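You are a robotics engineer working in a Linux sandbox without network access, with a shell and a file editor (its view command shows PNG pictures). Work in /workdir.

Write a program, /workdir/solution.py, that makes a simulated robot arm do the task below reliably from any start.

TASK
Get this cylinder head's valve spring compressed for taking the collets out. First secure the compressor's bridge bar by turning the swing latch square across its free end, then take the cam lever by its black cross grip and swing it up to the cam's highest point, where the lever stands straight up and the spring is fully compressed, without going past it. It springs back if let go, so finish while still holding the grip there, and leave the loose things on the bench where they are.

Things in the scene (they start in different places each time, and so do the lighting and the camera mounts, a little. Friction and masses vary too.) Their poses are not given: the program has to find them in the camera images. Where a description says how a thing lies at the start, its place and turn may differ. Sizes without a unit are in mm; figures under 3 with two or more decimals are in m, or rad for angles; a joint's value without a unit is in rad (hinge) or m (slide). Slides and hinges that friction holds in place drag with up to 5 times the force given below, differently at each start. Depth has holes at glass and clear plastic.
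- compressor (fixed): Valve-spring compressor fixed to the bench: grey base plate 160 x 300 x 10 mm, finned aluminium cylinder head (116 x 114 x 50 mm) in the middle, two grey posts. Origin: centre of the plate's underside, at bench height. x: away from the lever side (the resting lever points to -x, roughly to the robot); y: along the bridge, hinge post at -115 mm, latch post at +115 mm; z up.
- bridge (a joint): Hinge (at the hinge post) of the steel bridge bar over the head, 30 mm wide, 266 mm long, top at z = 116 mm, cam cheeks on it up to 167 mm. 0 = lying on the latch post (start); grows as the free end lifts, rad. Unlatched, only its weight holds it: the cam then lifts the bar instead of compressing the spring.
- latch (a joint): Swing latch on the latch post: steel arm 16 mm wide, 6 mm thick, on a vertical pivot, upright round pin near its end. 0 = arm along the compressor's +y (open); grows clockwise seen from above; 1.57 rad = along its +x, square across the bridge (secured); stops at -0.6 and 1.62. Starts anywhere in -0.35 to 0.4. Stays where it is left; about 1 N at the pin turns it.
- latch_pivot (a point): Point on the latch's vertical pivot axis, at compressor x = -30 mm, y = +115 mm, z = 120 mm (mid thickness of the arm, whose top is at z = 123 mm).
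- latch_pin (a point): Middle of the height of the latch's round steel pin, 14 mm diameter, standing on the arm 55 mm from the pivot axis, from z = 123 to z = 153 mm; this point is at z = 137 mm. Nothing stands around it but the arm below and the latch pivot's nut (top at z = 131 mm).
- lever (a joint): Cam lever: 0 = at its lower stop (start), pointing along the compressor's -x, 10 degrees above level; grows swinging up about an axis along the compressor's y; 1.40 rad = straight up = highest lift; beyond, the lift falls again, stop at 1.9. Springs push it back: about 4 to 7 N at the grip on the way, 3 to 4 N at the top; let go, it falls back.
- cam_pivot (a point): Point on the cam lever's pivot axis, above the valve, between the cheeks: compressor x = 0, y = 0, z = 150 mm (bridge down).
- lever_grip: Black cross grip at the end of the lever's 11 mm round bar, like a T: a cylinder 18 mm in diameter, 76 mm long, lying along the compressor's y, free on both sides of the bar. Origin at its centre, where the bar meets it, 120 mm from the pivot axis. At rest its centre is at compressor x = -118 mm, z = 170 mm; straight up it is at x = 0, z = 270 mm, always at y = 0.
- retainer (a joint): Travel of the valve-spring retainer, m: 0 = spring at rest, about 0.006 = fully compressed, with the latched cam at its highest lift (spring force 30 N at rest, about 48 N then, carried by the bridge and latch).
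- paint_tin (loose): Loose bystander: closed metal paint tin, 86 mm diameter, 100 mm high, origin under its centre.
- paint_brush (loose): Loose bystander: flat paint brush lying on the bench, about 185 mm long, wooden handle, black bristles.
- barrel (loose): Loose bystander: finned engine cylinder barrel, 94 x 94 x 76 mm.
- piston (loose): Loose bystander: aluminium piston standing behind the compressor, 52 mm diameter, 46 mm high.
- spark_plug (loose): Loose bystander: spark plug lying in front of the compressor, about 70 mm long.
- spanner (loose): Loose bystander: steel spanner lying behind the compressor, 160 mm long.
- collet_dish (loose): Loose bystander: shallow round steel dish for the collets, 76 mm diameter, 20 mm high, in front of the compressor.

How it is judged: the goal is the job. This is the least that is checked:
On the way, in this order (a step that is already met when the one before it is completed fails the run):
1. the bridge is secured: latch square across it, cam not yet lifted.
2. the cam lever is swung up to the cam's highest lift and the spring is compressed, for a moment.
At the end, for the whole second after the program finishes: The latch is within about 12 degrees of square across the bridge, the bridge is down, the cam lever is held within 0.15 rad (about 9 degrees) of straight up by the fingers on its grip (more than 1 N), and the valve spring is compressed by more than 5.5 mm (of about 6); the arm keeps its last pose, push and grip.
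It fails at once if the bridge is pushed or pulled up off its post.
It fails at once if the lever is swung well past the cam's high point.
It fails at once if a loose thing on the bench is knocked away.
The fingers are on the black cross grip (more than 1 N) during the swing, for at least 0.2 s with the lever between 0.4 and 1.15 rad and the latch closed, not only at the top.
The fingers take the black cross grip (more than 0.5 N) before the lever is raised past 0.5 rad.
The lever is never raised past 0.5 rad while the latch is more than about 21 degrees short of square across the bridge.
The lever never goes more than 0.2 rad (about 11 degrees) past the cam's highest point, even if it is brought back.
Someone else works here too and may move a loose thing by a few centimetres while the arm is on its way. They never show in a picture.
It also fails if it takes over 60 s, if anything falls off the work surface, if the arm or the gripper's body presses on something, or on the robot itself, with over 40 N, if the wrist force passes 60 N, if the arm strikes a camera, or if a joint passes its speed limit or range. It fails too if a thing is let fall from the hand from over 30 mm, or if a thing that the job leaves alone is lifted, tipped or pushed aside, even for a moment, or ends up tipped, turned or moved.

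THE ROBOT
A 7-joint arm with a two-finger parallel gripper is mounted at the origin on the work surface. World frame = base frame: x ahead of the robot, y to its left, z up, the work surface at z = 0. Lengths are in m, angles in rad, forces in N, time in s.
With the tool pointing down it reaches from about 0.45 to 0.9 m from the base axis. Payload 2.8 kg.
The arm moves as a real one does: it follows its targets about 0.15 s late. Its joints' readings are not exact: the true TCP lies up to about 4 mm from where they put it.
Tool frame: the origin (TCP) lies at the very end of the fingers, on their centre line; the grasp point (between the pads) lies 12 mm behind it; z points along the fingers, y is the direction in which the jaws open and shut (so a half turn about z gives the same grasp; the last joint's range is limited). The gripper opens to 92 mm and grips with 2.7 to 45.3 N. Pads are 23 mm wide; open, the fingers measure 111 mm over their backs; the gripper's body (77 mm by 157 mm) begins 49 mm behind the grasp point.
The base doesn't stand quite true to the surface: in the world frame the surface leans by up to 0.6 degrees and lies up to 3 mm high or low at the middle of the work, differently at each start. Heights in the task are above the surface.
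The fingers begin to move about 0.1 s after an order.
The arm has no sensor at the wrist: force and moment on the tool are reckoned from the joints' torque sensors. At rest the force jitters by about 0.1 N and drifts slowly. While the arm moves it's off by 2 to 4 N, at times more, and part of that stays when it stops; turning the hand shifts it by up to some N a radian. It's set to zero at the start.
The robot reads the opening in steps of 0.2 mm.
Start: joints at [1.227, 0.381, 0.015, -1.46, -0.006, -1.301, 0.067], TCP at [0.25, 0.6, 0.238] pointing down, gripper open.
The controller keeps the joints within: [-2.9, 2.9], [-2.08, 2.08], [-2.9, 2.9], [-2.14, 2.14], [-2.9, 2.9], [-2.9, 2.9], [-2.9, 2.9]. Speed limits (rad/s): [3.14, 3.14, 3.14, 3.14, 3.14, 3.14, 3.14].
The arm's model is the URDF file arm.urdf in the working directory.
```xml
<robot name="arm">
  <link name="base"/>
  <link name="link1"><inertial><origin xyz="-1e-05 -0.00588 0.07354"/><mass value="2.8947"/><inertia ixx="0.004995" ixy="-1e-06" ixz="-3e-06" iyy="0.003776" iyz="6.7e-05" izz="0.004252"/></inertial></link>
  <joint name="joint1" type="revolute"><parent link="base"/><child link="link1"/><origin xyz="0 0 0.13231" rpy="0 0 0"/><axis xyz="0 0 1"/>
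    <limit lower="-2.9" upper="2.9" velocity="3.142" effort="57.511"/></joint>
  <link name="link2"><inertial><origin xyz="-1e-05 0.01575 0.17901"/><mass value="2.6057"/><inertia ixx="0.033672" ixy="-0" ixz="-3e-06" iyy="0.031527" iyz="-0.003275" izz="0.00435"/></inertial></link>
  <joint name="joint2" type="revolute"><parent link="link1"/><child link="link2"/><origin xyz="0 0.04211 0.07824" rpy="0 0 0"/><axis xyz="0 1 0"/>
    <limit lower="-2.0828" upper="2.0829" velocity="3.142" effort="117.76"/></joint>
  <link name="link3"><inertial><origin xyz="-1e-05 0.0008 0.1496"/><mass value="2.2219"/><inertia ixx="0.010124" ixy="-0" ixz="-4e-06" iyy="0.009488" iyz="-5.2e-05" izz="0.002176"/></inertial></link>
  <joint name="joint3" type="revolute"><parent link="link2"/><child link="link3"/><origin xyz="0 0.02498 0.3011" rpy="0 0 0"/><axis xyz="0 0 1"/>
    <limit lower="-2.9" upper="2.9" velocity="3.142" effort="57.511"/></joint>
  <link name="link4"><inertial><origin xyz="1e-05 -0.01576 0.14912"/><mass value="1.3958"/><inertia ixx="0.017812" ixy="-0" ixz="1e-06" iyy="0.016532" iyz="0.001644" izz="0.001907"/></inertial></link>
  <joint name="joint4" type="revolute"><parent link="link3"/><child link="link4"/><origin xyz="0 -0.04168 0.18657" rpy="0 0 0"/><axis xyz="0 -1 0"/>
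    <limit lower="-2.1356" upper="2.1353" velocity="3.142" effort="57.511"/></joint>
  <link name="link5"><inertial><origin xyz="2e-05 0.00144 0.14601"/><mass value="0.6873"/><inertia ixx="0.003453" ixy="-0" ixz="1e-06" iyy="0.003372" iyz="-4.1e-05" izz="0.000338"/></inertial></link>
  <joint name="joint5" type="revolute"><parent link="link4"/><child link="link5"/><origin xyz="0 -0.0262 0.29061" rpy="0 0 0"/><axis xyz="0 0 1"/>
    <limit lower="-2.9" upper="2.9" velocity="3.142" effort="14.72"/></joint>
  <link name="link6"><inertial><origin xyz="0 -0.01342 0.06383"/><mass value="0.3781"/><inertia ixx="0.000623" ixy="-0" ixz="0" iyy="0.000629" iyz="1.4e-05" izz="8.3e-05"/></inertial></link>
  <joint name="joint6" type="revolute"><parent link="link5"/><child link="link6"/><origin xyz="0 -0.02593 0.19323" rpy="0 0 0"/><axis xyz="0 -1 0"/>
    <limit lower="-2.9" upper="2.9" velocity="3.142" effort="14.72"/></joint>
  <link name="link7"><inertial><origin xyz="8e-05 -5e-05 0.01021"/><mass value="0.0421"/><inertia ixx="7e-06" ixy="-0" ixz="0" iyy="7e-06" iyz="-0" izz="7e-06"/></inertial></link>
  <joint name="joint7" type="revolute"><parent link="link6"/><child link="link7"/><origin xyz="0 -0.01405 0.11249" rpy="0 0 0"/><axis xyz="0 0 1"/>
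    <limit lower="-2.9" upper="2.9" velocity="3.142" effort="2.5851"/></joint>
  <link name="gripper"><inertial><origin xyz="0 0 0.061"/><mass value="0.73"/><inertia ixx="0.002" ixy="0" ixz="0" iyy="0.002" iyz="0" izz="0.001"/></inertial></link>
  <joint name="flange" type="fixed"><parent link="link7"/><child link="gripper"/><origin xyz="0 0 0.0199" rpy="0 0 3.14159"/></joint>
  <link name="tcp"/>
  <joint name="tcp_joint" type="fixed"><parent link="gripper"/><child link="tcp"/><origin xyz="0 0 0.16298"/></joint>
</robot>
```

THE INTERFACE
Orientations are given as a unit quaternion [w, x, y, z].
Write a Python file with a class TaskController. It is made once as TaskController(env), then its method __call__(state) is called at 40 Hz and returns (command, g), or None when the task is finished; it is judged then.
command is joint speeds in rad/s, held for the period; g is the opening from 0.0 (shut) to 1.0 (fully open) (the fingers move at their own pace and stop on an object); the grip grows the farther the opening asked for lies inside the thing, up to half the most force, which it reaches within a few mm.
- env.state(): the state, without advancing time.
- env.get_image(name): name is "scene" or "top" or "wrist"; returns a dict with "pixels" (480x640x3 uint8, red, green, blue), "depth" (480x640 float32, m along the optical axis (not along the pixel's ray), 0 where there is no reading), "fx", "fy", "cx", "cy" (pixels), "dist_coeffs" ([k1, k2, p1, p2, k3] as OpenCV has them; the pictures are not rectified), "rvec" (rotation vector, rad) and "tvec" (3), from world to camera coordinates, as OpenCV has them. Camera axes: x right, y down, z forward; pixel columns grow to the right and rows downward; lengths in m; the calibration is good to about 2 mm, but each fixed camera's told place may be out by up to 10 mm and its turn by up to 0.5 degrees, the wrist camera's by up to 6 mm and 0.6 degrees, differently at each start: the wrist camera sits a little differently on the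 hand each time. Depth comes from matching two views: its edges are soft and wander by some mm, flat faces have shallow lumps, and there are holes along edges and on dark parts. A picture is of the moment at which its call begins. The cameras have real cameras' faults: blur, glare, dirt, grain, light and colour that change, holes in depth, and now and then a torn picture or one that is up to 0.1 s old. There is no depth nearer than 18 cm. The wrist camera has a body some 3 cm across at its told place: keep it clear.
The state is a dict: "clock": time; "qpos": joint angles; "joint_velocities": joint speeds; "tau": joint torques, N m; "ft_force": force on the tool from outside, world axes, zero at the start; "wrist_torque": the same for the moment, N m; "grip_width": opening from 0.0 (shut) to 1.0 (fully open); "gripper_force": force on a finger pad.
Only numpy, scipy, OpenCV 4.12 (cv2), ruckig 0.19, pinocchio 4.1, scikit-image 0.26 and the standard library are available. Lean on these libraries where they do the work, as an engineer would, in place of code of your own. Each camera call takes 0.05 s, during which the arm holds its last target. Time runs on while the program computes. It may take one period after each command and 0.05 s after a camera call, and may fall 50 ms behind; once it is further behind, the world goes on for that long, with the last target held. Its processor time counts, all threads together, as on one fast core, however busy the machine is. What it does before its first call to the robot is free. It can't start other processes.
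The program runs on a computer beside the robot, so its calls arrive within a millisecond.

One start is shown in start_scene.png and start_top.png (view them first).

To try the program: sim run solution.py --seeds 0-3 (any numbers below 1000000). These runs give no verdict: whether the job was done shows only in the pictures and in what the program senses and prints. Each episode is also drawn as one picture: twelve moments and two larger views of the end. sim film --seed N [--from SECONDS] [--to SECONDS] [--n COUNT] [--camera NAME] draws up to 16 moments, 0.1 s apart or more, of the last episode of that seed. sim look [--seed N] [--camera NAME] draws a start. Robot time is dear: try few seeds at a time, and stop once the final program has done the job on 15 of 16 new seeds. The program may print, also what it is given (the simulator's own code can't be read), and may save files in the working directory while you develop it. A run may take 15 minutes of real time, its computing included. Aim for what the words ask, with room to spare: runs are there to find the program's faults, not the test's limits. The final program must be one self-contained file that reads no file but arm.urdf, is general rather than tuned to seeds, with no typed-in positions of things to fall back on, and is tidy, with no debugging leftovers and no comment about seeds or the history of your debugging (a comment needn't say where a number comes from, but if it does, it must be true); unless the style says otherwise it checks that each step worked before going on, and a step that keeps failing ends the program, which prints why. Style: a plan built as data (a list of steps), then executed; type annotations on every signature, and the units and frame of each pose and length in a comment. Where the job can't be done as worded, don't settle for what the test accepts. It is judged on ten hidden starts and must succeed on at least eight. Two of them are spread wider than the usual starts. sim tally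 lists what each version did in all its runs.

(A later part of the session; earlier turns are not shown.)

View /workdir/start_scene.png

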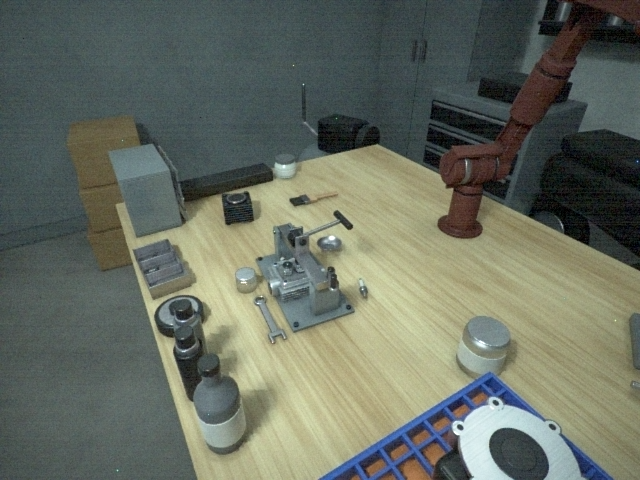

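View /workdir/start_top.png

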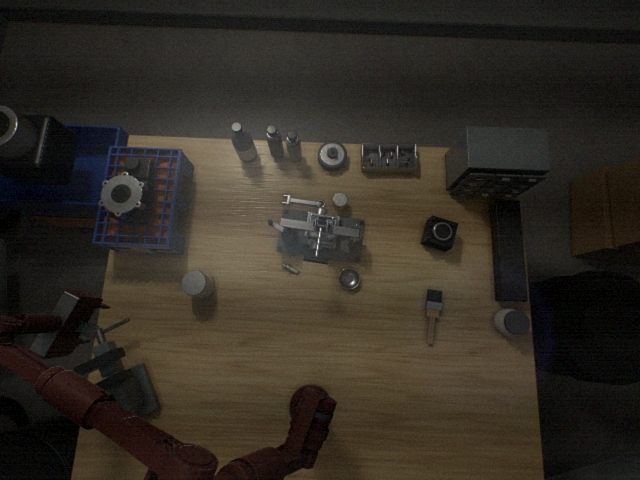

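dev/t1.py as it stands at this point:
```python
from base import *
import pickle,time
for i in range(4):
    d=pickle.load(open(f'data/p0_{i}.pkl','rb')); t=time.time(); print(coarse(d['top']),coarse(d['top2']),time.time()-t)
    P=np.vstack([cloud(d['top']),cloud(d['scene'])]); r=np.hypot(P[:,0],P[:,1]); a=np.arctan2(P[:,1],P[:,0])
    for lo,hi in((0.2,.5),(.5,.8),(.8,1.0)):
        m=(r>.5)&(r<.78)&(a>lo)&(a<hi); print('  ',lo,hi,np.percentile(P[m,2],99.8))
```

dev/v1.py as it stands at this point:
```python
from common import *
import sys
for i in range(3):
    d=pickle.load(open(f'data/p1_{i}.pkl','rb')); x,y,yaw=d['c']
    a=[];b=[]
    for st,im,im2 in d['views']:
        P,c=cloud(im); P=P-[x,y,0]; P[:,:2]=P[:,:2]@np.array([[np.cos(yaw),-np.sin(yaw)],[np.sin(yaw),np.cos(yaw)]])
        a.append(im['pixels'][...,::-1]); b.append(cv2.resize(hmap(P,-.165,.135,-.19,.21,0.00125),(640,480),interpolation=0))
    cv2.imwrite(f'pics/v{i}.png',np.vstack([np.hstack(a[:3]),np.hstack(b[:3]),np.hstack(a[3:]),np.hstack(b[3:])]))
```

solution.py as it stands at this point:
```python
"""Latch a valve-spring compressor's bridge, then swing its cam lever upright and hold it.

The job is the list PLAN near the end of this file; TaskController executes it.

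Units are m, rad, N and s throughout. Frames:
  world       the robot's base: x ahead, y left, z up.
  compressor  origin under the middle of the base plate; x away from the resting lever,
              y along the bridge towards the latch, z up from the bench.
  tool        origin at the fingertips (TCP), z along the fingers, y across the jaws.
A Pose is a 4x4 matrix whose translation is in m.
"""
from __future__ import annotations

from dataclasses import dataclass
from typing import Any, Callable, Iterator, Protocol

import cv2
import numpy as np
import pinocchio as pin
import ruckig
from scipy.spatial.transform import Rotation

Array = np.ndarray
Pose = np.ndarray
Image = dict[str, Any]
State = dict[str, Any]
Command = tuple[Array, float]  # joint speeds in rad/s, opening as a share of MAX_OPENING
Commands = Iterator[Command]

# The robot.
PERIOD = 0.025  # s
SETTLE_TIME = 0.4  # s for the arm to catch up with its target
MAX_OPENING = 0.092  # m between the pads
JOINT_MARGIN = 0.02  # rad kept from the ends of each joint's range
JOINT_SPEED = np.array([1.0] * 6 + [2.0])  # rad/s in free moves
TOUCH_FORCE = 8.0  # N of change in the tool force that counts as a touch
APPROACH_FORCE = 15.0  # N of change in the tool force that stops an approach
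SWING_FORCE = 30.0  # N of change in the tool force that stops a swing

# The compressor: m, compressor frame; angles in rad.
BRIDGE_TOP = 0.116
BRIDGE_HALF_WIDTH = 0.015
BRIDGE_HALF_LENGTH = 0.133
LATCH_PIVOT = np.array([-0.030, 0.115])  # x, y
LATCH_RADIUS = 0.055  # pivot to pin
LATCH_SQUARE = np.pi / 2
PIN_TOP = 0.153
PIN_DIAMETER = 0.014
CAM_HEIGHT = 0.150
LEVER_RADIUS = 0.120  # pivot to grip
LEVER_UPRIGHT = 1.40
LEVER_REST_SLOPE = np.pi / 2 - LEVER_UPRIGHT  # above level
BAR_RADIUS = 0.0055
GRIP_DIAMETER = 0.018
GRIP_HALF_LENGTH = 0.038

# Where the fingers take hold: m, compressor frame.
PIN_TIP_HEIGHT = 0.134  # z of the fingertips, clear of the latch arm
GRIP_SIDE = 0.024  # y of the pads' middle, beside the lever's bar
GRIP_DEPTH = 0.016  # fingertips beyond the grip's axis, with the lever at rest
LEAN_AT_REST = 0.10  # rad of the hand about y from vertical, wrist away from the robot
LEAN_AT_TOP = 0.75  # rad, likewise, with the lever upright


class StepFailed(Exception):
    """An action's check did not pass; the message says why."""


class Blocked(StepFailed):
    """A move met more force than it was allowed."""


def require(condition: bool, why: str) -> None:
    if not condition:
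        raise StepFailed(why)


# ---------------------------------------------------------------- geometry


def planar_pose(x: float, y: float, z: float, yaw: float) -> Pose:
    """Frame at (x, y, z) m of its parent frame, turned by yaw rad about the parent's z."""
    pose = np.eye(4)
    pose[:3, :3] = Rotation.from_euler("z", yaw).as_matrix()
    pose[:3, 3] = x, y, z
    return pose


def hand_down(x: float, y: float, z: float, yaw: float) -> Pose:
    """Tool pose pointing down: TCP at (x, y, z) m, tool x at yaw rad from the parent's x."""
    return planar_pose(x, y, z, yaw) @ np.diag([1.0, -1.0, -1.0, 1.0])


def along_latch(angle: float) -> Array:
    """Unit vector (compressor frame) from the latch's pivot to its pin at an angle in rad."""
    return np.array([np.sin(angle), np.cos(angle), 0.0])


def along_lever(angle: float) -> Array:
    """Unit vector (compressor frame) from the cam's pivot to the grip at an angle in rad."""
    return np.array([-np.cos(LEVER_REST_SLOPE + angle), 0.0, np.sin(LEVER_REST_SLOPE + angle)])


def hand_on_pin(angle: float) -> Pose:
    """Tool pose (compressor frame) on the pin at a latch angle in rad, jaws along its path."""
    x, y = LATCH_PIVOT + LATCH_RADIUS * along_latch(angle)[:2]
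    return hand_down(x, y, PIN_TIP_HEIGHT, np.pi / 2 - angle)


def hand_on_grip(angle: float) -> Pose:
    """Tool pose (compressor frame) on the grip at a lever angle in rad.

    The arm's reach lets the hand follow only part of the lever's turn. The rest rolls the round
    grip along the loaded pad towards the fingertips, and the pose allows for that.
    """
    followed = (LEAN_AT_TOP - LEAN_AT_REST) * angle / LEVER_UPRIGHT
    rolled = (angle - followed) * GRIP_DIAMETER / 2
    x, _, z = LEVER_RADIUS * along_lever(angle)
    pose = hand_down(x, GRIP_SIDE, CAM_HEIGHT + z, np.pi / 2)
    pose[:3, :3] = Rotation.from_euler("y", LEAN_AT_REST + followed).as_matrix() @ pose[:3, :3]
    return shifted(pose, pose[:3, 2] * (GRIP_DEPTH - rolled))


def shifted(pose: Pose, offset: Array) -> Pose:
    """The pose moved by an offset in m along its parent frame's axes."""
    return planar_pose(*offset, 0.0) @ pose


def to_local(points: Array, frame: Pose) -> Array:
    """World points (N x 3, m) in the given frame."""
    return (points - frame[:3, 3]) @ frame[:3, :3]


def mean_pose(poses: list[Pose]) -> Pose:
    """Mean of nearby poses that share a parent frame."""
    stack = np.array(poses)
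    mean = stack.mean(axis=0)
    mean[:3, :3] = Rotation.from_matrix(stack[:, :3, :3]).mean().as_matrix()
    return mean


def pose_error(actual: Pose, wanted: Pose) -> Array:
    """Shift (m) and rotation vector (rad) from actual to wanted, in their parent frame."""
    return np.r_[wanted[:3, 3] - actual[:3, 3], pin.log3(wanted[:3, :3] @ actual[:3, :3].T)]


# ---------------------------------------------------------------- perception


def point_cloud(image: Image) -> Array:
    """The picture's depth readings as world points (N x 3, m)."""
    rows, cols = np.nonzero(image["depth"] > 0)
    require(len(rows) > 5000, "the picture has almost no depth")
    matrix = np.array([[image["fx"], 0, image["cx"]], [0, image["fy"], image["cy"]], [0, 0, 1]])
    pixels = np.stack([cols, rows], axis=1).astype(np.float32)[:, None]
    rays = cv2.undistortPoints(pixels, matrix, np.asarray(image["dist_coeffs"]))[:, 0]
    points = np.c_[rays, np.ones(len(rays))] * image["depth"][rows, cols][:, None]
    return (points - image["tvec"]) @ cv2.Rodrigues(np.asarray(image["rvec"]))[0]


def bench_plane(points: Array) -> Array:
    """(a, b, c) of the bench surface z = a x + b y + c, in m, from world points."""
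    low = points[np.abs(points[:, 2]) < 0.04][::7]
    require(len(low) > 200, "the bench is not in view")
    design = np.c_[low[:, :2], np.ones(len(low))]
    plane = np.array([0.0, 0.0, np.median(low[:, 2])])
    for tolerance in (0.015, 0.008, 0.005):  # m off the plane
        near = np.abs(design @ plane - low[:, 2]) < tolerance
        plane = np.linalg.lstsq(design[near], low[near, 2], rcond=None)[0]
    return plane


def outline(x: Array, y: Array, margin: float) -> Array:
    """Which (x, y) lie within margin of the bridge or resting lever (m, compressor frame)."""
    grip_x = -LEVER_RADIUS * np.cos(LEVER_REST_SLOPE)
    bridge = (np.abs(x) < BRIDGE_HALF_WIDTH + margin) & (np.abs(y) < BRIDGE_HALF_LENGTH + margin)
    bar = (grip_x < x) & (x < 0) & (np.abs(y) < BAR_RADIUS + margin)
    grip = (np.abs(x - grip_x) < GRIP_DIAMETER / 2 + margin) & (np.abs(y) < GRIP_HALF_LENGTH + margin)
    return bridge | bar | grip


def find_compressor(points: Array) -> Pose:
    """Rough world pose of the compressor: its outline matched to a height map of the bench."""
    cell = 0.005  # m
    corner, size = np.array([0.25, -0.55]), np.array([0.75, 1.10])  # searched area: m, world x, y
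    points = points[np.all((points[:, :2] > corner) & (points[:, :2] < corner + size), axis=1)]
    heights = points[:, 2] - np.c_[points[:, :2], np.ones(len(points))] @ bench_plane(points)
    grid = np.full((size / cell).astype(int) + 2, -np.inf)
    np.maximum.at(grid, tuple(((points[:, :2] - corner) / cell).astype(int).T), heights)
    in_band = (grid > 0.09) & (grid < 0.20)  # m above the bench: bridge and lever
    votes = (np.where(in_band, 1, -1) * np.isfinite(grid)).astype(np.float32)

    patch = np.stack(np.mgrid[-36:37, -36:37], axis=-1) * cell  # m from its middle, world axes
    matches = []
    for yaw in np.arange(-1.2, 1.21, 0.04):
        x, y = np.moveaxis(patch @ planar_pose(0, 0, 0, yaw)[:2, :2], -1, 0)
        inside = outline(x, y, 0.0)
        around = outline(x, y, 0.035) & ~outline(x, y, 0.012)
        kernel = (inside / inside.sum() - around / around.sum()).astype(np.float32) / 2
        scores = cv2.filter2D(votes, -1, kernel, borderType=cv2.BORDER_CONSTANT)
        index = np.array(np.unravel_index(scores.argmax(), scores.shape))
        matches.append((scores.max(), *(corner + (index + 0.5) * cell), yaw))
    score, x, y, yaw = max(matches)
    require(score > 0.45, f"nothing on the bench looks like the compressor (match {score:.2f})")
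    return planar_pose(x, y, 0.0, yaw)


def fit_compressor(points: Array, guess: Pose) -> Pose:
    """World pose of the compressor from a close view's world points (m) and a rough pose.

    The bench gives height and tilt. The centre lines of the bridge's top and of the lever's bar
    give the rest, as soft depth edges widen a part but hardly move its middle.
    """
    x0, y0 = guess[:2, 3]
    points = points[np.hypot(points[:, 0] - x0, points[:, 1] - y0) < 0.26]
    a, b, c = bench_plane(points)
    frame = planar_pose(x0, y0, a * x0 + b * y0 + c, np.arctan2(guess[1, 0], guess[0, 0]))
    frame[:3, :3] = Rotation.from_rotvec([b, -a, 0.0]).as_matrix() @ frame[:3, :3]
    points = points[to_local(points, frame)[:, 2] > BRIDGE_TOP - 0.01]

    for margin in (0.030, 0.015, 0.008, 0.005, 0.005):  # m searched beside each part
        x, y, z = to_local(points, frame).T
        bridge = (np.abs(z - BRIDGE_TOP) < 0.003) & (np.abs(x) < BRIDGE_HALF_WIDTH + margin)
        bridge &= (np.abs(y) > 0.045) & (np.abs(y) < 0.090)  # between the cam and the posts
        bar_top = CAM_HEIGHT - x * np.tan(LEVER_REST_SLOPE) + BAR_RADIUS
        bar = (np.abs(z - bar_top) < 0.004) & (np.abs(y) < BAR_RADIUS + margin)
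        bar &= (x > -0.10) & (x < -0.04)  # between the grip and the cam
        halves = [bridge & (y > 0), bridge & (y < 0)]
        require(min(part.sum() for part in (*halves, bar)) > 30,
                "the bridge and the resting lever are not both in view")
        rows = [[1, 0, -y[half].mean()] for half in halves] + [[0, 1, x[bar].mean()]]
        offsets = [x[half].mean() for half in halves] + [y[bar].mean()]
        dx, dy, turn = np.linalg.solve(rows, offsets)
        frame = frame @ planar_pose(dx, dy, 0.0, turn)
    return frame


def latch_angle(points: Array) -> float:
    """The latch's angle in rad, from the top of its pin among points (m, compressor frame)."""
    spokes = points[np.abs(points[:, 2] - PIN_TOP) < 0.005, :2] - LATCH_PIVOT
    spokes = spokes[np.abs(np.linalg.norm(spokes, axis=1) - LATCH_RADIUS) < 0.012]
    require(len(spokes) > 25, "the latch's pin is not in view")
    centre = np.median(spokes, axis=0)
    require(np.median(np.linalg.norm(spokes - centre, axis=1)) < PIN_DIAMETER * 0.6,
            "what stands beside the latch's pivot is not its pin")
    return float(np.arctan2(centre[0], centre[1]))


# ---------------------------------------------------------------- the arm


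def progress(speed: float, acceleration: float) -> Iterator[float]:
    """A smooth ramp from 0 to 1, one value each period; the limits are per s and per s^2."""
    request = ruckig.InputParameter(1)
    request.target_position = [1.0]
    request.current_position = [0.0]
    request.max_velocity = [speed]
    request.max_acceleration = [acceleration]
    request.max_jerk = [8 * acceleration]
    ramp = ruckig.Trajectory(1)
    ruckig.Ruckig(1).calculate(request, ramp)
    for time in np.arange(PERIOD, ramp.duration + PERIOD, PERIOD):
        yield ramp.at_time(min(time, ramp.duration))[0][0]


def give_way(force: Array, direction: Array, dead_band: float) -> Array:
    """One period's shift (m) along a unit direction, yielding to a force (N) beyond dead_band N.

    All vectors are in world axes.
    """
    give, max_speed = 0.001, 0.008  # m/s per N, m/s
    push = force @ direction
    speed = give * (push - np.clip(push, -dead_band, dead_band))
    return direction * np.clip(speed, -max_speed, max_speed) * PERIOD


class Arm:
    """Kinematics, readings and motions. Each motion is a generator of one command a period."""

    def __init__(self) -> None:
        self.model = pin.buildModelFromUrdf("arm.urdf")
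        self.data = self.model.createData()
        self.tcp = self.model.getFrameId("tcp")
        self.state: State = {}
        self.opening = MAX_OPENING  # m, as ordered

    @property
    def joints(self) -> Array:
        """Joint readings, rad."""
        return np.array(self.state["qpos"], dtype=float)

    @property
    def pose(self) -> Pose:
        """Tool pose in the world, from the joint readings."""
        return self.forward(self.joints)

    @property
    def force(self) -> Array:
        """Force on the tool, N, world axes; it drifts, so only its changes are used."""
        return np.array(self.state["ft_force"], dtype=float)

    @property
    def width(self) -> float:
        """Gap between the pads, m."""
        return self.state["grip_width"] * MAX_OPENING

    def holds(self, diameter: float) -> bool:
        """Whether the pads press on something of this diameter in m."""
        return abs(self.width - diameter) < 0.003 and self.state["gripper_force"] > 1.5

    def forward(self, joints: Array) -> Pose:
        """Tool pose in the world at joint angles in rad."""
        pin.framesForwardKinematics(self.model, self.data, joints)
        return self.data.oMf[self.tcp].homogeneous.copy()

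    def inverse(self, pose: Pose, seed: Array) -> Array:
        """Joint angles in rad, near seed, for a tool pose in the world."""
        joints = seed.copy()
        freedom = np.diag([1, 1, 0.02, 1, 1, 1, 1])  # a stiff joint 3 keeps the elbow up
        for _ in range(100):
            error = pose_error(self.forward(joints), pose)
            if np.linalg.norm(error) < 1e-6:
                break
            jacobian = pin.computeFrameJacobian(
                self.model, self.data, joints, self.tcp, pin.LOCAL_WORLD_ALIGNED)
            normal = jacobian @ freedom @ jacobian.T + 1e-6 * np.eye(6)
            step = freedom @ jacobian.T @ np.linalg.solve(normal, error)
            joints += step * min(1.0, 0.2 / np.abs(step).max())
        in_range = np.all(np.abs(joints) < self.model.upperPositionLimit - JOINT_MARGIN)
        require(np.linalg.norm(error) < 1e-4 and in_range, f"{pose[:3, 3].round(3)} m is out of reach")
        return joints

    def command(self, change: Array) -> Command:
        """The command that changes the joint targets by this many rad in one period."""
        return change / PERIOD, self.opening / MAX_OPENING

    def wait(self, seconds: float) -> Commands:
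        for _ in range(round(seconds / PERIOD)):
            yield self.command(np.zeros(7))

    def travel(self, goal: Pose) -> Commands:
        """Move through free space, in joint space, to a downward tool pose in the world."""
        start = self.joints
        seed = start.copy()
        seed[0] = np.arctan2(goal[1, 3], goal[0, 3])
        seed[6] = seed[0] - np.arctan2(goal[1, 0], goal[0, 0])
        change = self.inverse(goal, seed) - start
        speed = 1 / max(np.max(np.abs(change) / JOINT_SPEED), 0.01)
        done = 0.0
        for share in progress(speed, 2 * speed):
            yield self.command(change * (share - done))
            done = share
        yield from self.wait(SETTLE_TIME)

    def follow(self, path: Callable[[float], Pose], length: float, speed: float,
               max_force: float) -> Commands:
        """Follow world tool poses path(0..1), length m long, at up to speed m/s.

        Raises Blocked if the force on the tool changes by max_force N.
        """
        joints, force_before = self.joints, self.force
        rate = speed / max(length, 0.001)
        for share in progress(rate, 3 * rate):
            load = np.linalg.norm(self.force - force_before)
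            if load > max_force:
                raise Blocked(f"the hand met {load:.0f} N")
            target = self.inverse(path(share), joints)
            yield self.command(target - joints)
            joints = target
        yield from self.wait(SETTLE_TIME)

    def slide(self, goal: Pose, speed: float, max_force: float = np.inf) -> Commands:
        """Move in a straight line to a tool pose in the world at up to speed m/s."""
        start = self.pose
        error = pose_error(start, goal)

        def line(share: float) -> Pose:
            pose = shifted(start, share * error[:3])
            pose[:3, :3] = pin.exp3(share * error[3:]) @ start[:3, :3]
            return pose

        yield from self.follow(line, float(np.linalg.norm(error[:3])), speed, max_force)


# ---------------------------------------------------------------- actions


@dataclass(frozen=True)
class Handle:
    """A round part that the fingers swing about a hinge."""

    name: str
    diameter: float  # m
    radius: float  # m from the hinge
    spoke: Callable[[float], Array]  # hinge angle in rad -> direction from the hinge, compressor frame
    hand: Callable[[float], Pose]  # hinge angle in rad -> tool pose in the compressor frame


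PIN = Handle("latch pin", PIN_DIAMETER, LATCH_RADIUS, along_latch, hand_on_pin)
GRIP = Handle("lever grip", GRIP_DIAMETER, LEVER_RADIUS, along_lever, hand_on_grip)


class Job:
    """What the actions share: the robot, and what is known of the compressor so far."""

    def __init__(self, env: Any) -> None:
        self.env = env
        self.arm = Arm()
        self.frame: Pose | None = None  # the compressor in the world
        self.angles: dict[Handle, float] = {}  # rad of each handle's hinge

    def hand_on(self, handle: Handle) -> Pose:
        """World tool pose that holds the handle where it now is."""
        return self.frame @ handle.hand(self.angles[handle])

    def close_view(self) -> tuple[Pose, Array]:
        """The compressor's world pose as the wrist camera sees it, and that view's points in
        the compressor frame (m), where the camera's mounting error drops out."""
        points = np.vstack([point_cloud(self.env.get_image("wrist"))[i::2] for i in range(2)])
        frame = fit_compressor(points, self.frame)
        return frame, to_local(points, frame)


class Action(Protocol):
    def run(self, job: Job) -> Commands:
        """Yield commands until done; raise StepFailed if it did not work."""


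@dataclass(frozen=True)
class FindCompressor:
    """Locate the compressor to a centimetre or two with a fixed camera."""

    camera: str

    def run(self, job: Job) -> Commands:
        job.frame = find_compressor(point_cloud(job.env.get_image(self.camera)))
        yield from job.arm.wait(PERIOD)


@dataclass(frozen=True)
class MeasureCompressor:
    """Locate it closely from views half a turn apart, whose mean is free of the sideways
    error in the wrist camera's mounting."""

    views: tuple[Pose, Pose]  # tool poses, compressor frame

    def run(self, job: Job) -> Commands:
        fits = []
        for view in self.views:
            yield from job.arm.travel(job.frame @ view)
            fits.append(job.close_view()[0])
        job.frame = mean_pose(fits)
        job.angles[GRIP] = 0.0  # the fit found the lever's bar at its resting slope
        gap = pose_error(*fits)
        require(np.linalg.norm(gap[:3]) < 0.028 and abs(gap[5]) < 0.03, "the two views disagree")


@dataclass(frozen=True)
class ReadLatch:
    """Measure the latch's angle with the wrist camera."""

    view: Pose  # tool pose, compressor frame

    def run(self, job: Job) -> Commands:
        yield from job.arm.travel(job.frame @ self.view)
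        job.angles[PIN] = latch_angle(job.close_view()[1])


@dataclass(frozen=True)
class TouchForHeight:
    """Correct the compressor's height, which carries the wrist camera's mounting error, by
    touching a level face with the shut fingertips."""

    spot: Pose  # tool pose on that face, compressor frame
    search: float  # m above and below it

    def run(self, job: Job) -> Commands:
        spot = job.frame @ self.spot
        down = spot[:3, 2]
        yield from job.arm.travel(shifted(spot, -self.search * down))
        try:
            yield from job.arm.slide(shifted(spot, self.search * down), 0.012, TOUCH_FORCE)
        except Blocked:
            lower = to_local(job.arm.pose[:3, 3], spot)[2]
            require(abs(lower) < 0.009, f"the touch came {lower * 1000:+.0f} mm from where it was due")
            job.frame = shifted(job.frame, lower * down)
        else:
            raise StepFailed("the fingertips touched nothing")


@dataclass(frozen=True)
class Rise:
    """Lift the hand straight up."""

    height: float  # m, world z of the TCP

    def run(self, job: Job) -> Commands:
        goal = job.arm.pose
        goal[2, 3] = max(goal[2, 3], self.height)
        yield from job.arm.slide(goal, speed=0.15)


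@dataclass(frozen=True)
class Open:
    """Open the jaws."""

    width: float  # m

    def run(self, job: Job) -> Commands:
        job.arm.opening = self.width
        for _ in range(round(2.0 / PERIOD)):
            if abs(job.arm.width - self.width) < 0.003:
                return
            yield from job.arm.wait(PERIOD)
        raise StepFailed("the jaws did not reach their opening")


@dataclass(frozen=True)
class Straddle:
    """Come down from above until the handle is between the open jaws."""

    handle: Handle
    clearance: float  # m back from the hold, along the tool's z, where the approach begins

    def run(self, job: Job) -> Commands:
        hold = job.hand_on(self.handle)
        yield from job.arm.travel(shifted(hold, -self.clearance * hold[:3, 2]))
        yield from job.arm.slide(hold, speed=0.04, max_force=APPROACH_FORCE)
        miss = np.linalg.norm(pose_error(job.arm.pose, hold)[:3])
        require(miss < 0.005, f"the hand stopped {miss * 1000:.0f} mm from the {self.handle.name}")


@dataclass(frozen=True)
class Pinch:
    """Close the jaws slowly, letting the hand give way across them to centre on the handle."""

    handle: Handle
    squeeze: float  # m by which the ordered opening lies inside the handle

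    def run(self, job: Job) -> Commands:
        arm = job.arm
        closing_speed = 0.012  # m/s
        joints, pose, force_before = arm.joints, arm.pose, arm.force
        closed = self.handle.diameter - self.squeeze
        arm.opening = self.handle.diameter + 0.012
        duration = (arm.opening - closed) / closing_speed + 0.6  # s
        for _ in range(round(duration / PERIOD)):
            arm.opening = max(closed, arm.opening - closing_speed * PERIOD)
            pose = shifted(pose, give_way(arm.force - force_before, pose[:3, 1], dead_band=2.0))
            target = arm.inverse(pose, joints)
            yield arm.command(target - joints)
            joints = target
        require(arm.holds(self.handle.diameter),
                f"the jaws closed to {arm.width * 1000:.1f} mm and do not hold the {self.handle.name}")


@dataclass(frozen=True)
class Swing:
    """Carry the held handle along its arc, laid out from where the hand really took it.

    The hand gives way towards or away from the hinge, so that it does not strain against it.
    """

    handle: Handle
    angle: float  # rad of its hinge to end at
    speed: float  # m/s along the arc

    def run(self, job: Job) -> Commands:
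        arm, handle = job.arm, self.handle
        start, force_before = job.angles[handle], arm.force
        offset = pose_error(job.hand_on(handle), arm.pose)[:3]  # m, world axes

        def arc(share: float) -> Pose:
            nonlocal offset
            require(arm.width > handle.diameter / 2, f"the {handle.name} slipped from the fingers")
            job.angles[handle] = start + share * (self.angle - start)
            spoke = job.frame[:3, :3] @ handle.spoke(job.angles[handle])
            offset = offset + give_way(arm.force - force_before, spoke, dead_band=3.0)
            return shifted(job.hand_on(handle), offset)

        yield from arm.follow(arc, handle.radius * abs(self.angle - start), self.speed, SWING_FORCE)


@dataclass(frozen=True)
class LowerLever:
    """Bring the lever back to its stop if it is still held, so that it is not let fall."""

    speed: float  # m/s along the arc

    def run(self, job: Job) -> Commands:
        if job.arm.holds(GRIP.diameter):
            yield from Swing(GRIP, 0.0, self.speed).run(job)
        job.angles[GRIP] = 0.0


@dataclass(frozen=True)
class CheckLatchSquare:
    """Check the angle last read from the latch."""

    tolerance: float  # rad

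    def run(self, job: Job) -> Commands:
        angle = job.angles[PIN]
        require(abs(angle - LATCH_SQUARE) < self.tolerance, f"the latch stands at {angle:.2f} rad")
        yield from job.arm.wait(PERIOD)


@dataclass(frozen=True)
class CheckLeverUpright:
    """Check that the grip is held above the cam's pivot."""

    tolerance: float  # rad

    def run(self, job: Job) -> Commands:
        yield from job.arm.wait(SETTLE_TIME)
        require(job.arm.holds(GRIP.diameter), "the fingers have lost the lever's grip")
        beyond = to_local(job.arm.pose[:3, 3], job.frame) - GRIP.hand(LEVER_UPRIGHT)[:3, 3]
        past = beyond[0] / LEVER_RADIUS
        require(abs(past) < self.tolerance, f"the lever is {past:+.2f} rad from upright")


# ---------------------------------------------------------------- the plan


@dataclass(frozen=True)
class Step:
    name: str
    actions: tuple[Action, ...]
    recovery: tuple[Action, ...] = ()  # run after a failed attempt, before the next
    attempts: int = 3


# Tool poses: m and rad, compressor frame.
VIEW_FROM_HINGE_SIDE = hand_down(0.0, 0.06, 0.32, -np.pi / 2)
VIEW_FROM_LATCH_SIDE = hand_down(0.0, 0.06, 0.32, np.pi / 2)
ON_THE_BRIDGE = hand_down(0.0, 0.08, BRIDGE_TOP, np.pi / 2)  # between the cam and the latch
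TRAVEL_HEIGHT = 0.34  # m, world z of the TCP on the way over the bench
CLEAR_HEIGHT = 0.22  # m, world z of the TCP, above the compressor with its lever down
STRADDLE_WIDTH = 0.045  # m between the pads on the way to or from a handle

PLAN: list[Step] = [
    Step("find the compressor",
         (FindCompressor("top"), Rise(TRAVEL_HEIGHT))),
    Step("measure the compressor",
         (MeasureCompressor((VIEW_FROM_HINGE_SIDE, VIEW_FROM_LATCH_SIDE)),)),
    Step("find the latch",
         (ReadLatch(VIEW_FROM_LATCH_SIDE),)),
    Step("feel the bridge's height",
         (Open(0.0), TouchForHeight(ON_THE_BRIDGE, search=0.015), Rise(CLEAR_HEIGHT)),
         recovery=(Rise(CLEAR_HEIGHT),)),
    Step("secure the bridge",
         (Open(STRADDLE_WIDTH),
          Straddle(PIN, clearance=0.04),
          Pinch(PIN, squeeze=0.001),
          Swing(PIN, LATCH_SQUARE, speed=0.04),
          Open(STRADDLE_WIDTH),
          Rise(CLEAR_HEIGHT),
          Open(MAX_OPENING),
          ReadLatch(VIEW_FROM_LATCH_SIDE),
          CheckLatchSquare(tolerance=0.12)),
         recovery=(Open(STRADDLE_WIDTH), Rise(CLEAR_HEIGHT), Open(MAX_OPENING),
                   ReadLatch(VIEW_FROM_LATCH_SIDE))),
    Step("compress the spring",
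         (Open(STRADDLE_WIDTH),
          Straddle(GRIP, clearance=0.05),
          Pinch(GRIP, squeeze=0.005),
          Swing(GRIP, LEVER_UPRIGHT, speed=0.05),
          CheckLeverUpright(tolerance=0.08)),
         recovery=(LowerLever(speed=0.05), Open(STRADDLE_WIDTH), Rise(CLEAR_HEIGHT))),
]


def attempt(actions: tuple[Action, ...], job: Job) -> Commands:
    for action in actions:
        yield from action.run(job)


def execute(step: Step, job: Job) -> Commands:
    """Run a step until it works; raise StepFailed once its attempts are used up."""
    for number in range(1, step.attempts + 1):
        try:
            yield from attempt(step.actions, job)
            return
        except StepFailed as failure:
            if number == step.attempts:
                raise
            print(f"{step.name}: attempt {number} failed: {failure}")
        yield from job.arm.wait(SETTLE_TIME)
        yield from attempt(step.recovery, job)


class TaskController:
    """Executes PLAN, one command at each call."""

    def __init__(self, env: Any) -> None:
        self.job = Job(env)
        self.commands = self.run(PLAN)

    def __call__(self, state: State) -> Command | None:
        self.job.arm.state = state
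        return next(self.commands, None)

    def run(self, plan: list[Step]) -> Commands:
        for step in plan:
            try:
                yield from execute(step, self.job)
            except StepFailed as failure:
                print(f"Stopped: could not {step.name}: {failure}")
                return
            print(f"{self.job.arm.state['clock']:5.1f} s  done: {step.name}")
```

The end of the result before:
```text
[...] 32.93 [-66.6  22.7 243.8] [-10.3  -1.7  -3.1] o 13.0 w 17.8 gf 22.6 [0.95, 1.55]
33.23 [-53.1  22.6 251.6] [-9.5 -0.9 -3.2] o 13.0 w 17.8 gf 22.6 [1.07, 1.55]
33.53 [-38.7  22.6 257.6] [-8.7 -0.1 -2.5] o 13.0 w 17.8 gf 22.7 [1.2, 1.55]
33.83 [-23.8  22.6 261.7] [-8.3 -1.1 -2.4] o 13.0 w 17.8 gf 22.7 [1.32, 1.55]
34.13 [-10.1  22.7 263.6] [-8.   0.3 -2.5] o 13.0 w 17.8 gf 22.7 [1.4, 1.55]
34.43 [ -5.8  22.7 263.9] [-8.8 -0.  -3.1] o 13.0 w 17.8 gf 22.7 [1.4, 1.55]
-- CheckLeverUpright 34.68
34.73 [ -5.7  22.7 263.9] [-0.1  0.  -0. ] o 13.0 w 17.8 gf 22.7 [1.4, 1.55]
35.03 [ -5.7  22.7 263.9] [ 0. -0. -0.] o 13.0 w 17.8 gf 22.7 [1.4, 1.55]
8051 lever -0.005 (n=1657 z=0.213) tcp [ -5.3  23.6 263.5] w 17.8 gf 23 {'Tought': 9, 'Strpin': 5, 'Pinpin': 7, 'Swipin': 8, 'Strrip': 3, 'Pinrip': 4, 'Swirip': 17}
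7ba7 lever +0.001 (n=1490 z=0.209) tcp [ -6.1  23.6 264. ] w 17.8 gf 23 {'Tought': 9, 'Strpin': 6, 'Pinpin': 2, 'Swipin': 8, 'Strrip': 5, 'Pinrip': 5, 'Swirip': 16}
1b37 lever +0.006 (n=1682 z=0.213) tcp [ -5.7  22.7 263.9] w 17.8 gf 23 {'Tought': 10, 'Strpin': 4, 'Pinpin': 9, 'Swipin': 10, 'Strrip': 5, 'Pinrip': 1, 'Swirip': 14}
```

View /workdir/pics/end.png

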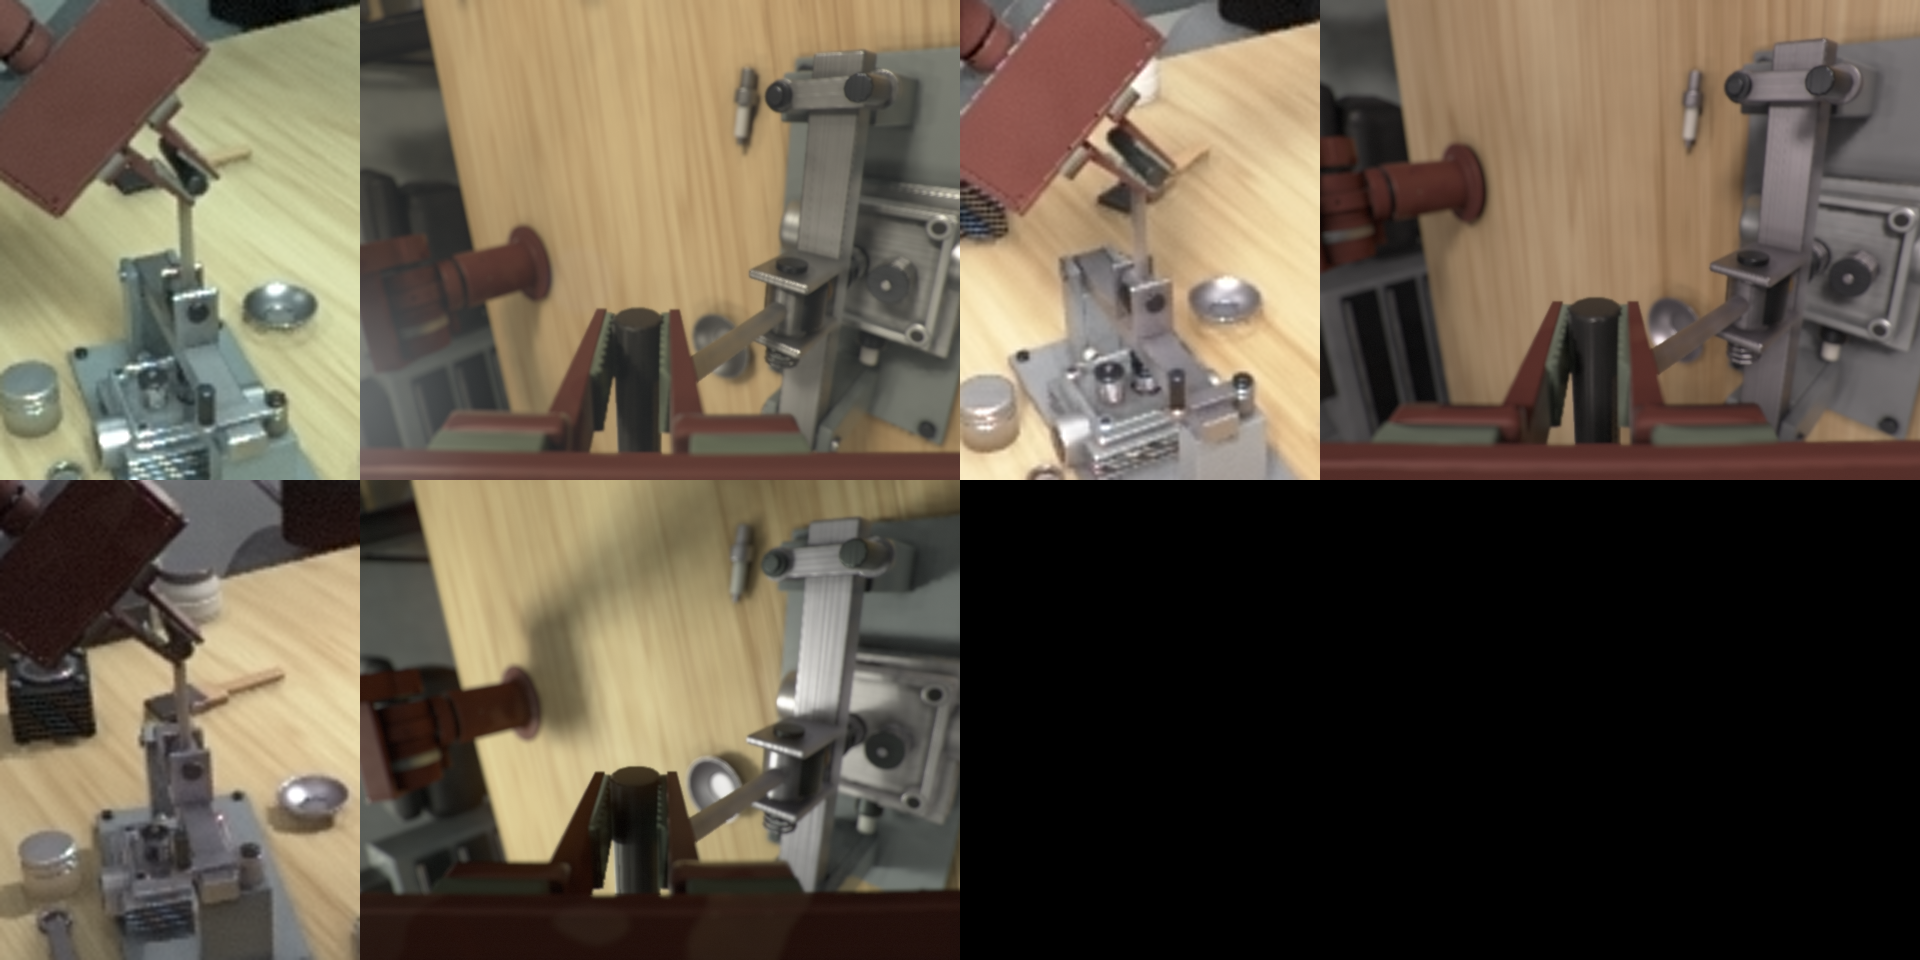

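```bash
cd /workdir; python - <<'E'
s=open('solution.py').read()
def rep(a,b):
    global s
    assert s.count(a)==1,a
    s=s.replace(a,b)
rep("GRIP_DEPTH = 0.016","GRIP_DEPTH = 0.017")
rep('''        self.opening = MAX_OPENING  # m, as ordered
''','''        self.opening = MAX_OPENING  # m, as ordered
        self.force_at_tare = np.zeros(3)  # N, world axes
''')
rep('''    def force(self) -> Array:
        """Force on the tool, N, world axes; it drifts, so only its changes are used."""
        return np.array(self.state["ft_force"], dtype=float)
''','''    def load(self) -> Array:
        """Force on the tool since the last tare, N, world axes."""
        return self.state["ft_force"] - self.force_at_tare
''')
rep('''    def holds(self''','''    def tare(self) -> None:
        """Zero the force reading, which drifts as the arm moves. The hand must be free."""
        self.force_at_tare = np.array(self.state["ft_force"], dtype=float)

    def holds(self''')
rep("joints, force_before = self.joints, self.force","joints = self.joints")
rep("np.linalg.norm(self.force - force_before)","np.linalg.norm(self.load)")
rep("if the force on the tool changes by max_force N.","if the load on the tool passes max_force N.")
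rep('''        try:
            yield from job.arm.slide(shifted(spot''','''        job.arm.tare()
        try:
            yield from job.arm.slide(shifted(spot''')
rep('''        yield from job.arm.slide(hold,''','''        job.arm.tare()
        yield from job.arm.slide(hold,''')
rep('''        joints, pose, force_before = arm.joints, arm.pose, arm.force
''','''        joints, pose = arm.joints, arm.pose
        arm.tare()
''')
rep("give_way(arm.force - force_before, pose","give_way(arm.load, pose")
rep("give_way(arm.force - force_before, spoke","give_way(arm.load, spoke")
rep("start, force_before = job.angles[handle], arm.force","start = job.angles[handle]")
rep('''    angle: float  # rad of its hinge to end at
    speed: float  # m/s along the arc
''','''    angle: float  # rad of its hinge to end at
    speed: float  # m/s along the arc
    max_force: float = SWING_FORCE  # N
''')
rep("self.speed, SWING_FORCE)","self.speed, self.max_force)")
rep("Swing(GRIP, 0.0, self.speed)","Swing(GRIP, 0.0, self.speed, RETURN_FORCE)")
rep('''TOUCH_FORCE = 8.0  # N of change in the tool force that counts as a touch
APPROACH_FORCE = 15.0  # N of change in the tool force that stops an approach
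SWING_FORCE = 30.0  # N of change in the tool force that stops a swing
''','''TOUCH_FORCE = 10.0  # N on the tool that counts as a touch
APPROACH_FORCE = 15.0  # N that stops an approach
SWING_FORCE = 30.0  # N that stops a swing
RETURN_FORCE = 45.0  # N that stops the way back from a stopped swing
''')
rep('''        bar = (np.abs(z - bar_top) < 0.004) & (np.abs(y)''','''        bar = (np.abs(z - bar_top) < 0.003 + margin / 5) & (np.abs(y)''')
rep("for margin in (0.030, 0.015,","for margin in (0.035, 0.025, 0.015,")
open('solution.py','w').write(s)
E
cat > dev/t4.py <<'E'
import pickle,sys,glob,numpy as np
sys.path.insert(0,'.')
import solution as S
from solution import *
np.set_printoptions(suppress=True,precision=1,linewidth=200)
rq=S.require
for i in range(4):
    d=pickle.load(open(f'data/p0_{i}.pkl','rb'))
    for n in('top','scene'):
        P=point_cloud(d[n]); msg=[]
        S.require=lambda c,w: msg.append(w[-11:])
        F=find_compressor(P); a=msg[-1]
        G=find_compressor(P[np.hypot(*(P[:,:2]-F[:2,3]).T)>.0] [(np.hypot(*(P[:,:2]-F[:2,3]).T)>.21)|(P[:,2]<.04)])
        print(i,n,F[:2,3]*1e3,round(np.arctan2(F[1,0],F[0,0]),2),a,'without it',msg[-1])
S.require=rq
rng=np.random.default_rng(0)
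for i in range(3):
    d=pickle.load(open(f'data/p1_{i}.pkl','rb')); x,y,yaw=d['c']
    for v in(0,3):
        P=point_cloud(d['views'][v][1]); F=fit_compressor(P,planar_pose(x,y,0,yaw)); bad=0; E=[]
        for _ in range(25):
            try: E.append(np.abs(pose_error(F,fit_compressor(P,F@planar_pose(*rng.uniform(-.03,.03,2),0,rng.uniform(-.12,.12))))))
            except StepFailed: bad+=1
        print(i,v,bad,np.max(E,0)*1e3)
for f in glob.glob('data/r_????.pkl'):
    L=[l for l in pickle.load(open(f,'rb'))['log'] if l[0].startswith('Touch')][-75:]
    f0=[l[1]['ft_force'] for l in L if l[2][2,3]>L[-1][2][2,3]+.012][0]
    print(np.array([np.linalg.norm(l[1]['ft_force']-f0) for l in L[::4]+L[-1:]]))
E
python dev/t4.py
```

```text
0 top [557.5 -12.5] 0.32 match 0.77) without it match 0.36)
0 scene [567.5 -27.5] 0.32 match 0.51) without it match 0.50)
1 top [592.5  32.5] -0.2 match 0.70) without it match 0.35)
1 scene [582.5  47.5] -0.16 match 0.55) without it match 0.49)
2 top [612.5 -22.5] -0.08 match 0.73) without it match 0.37)
2 scene [607.5 -12.5] -0.04 match 0.53) without it match 0.48)
3 top [ 602.5 -102.5] -0.36 match 0.74) without it match 0.36)
3 scene [887.5 182.5] 0.04 match 0.54) without it match 0.51)
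0 0 0 [0.1 0.1 0.1 0.7 0.7 0.2]
0 3 0 [0.1 0.1 0.1 0.6 1.1 0.2]
1 0 0 [0.1 0.1 0.1 0.9 0.7 0.2]
1 3 0 [0.1 0.1 0.2 1.3 1.2 0.3]
2 0 0 [0.1 0.1 0.1 0.6 0.8 0.2]
2 3 0 [0.1 0.1 0.2 0.5 1.1 0.3]
[0.  0.1 0.2 0.2 0.6 0.9 1.  0.5 0.3 0.6 1.1 0.8 0.7 0.7 1.1 1.  1.  0.9 4.6 7.3]
[0.  0.8 1.3 1.5 1.4 1.4 1.4 1.5 1.5 1.  1.4 1.3 1.6 2.1 1.7 1.5 2.  2.3 4.9 8. ]
[0.  0.3 0.5 0.8 0.5 0.3 0.6 0.6 0.3 0.4 0.5 0.6 0.8 1.  1.4 1.5 1.2 1.4 3.7 7. ]
[0.  0.3 0.4 0.8 0.8 0.8 0.7 0.6 0.5 0.4 0.7 0.6 0.7 0.8 0.3 0.5 0.5 1.2 5.8 8.3]
[0.  0.5 0.7 0.7 0.8 0.5 0.6 0.2 0.2 0.4 0.2 0.7 0.6 0.7 0.6 0.8 1.2 1.1 4.8 7.7]
```

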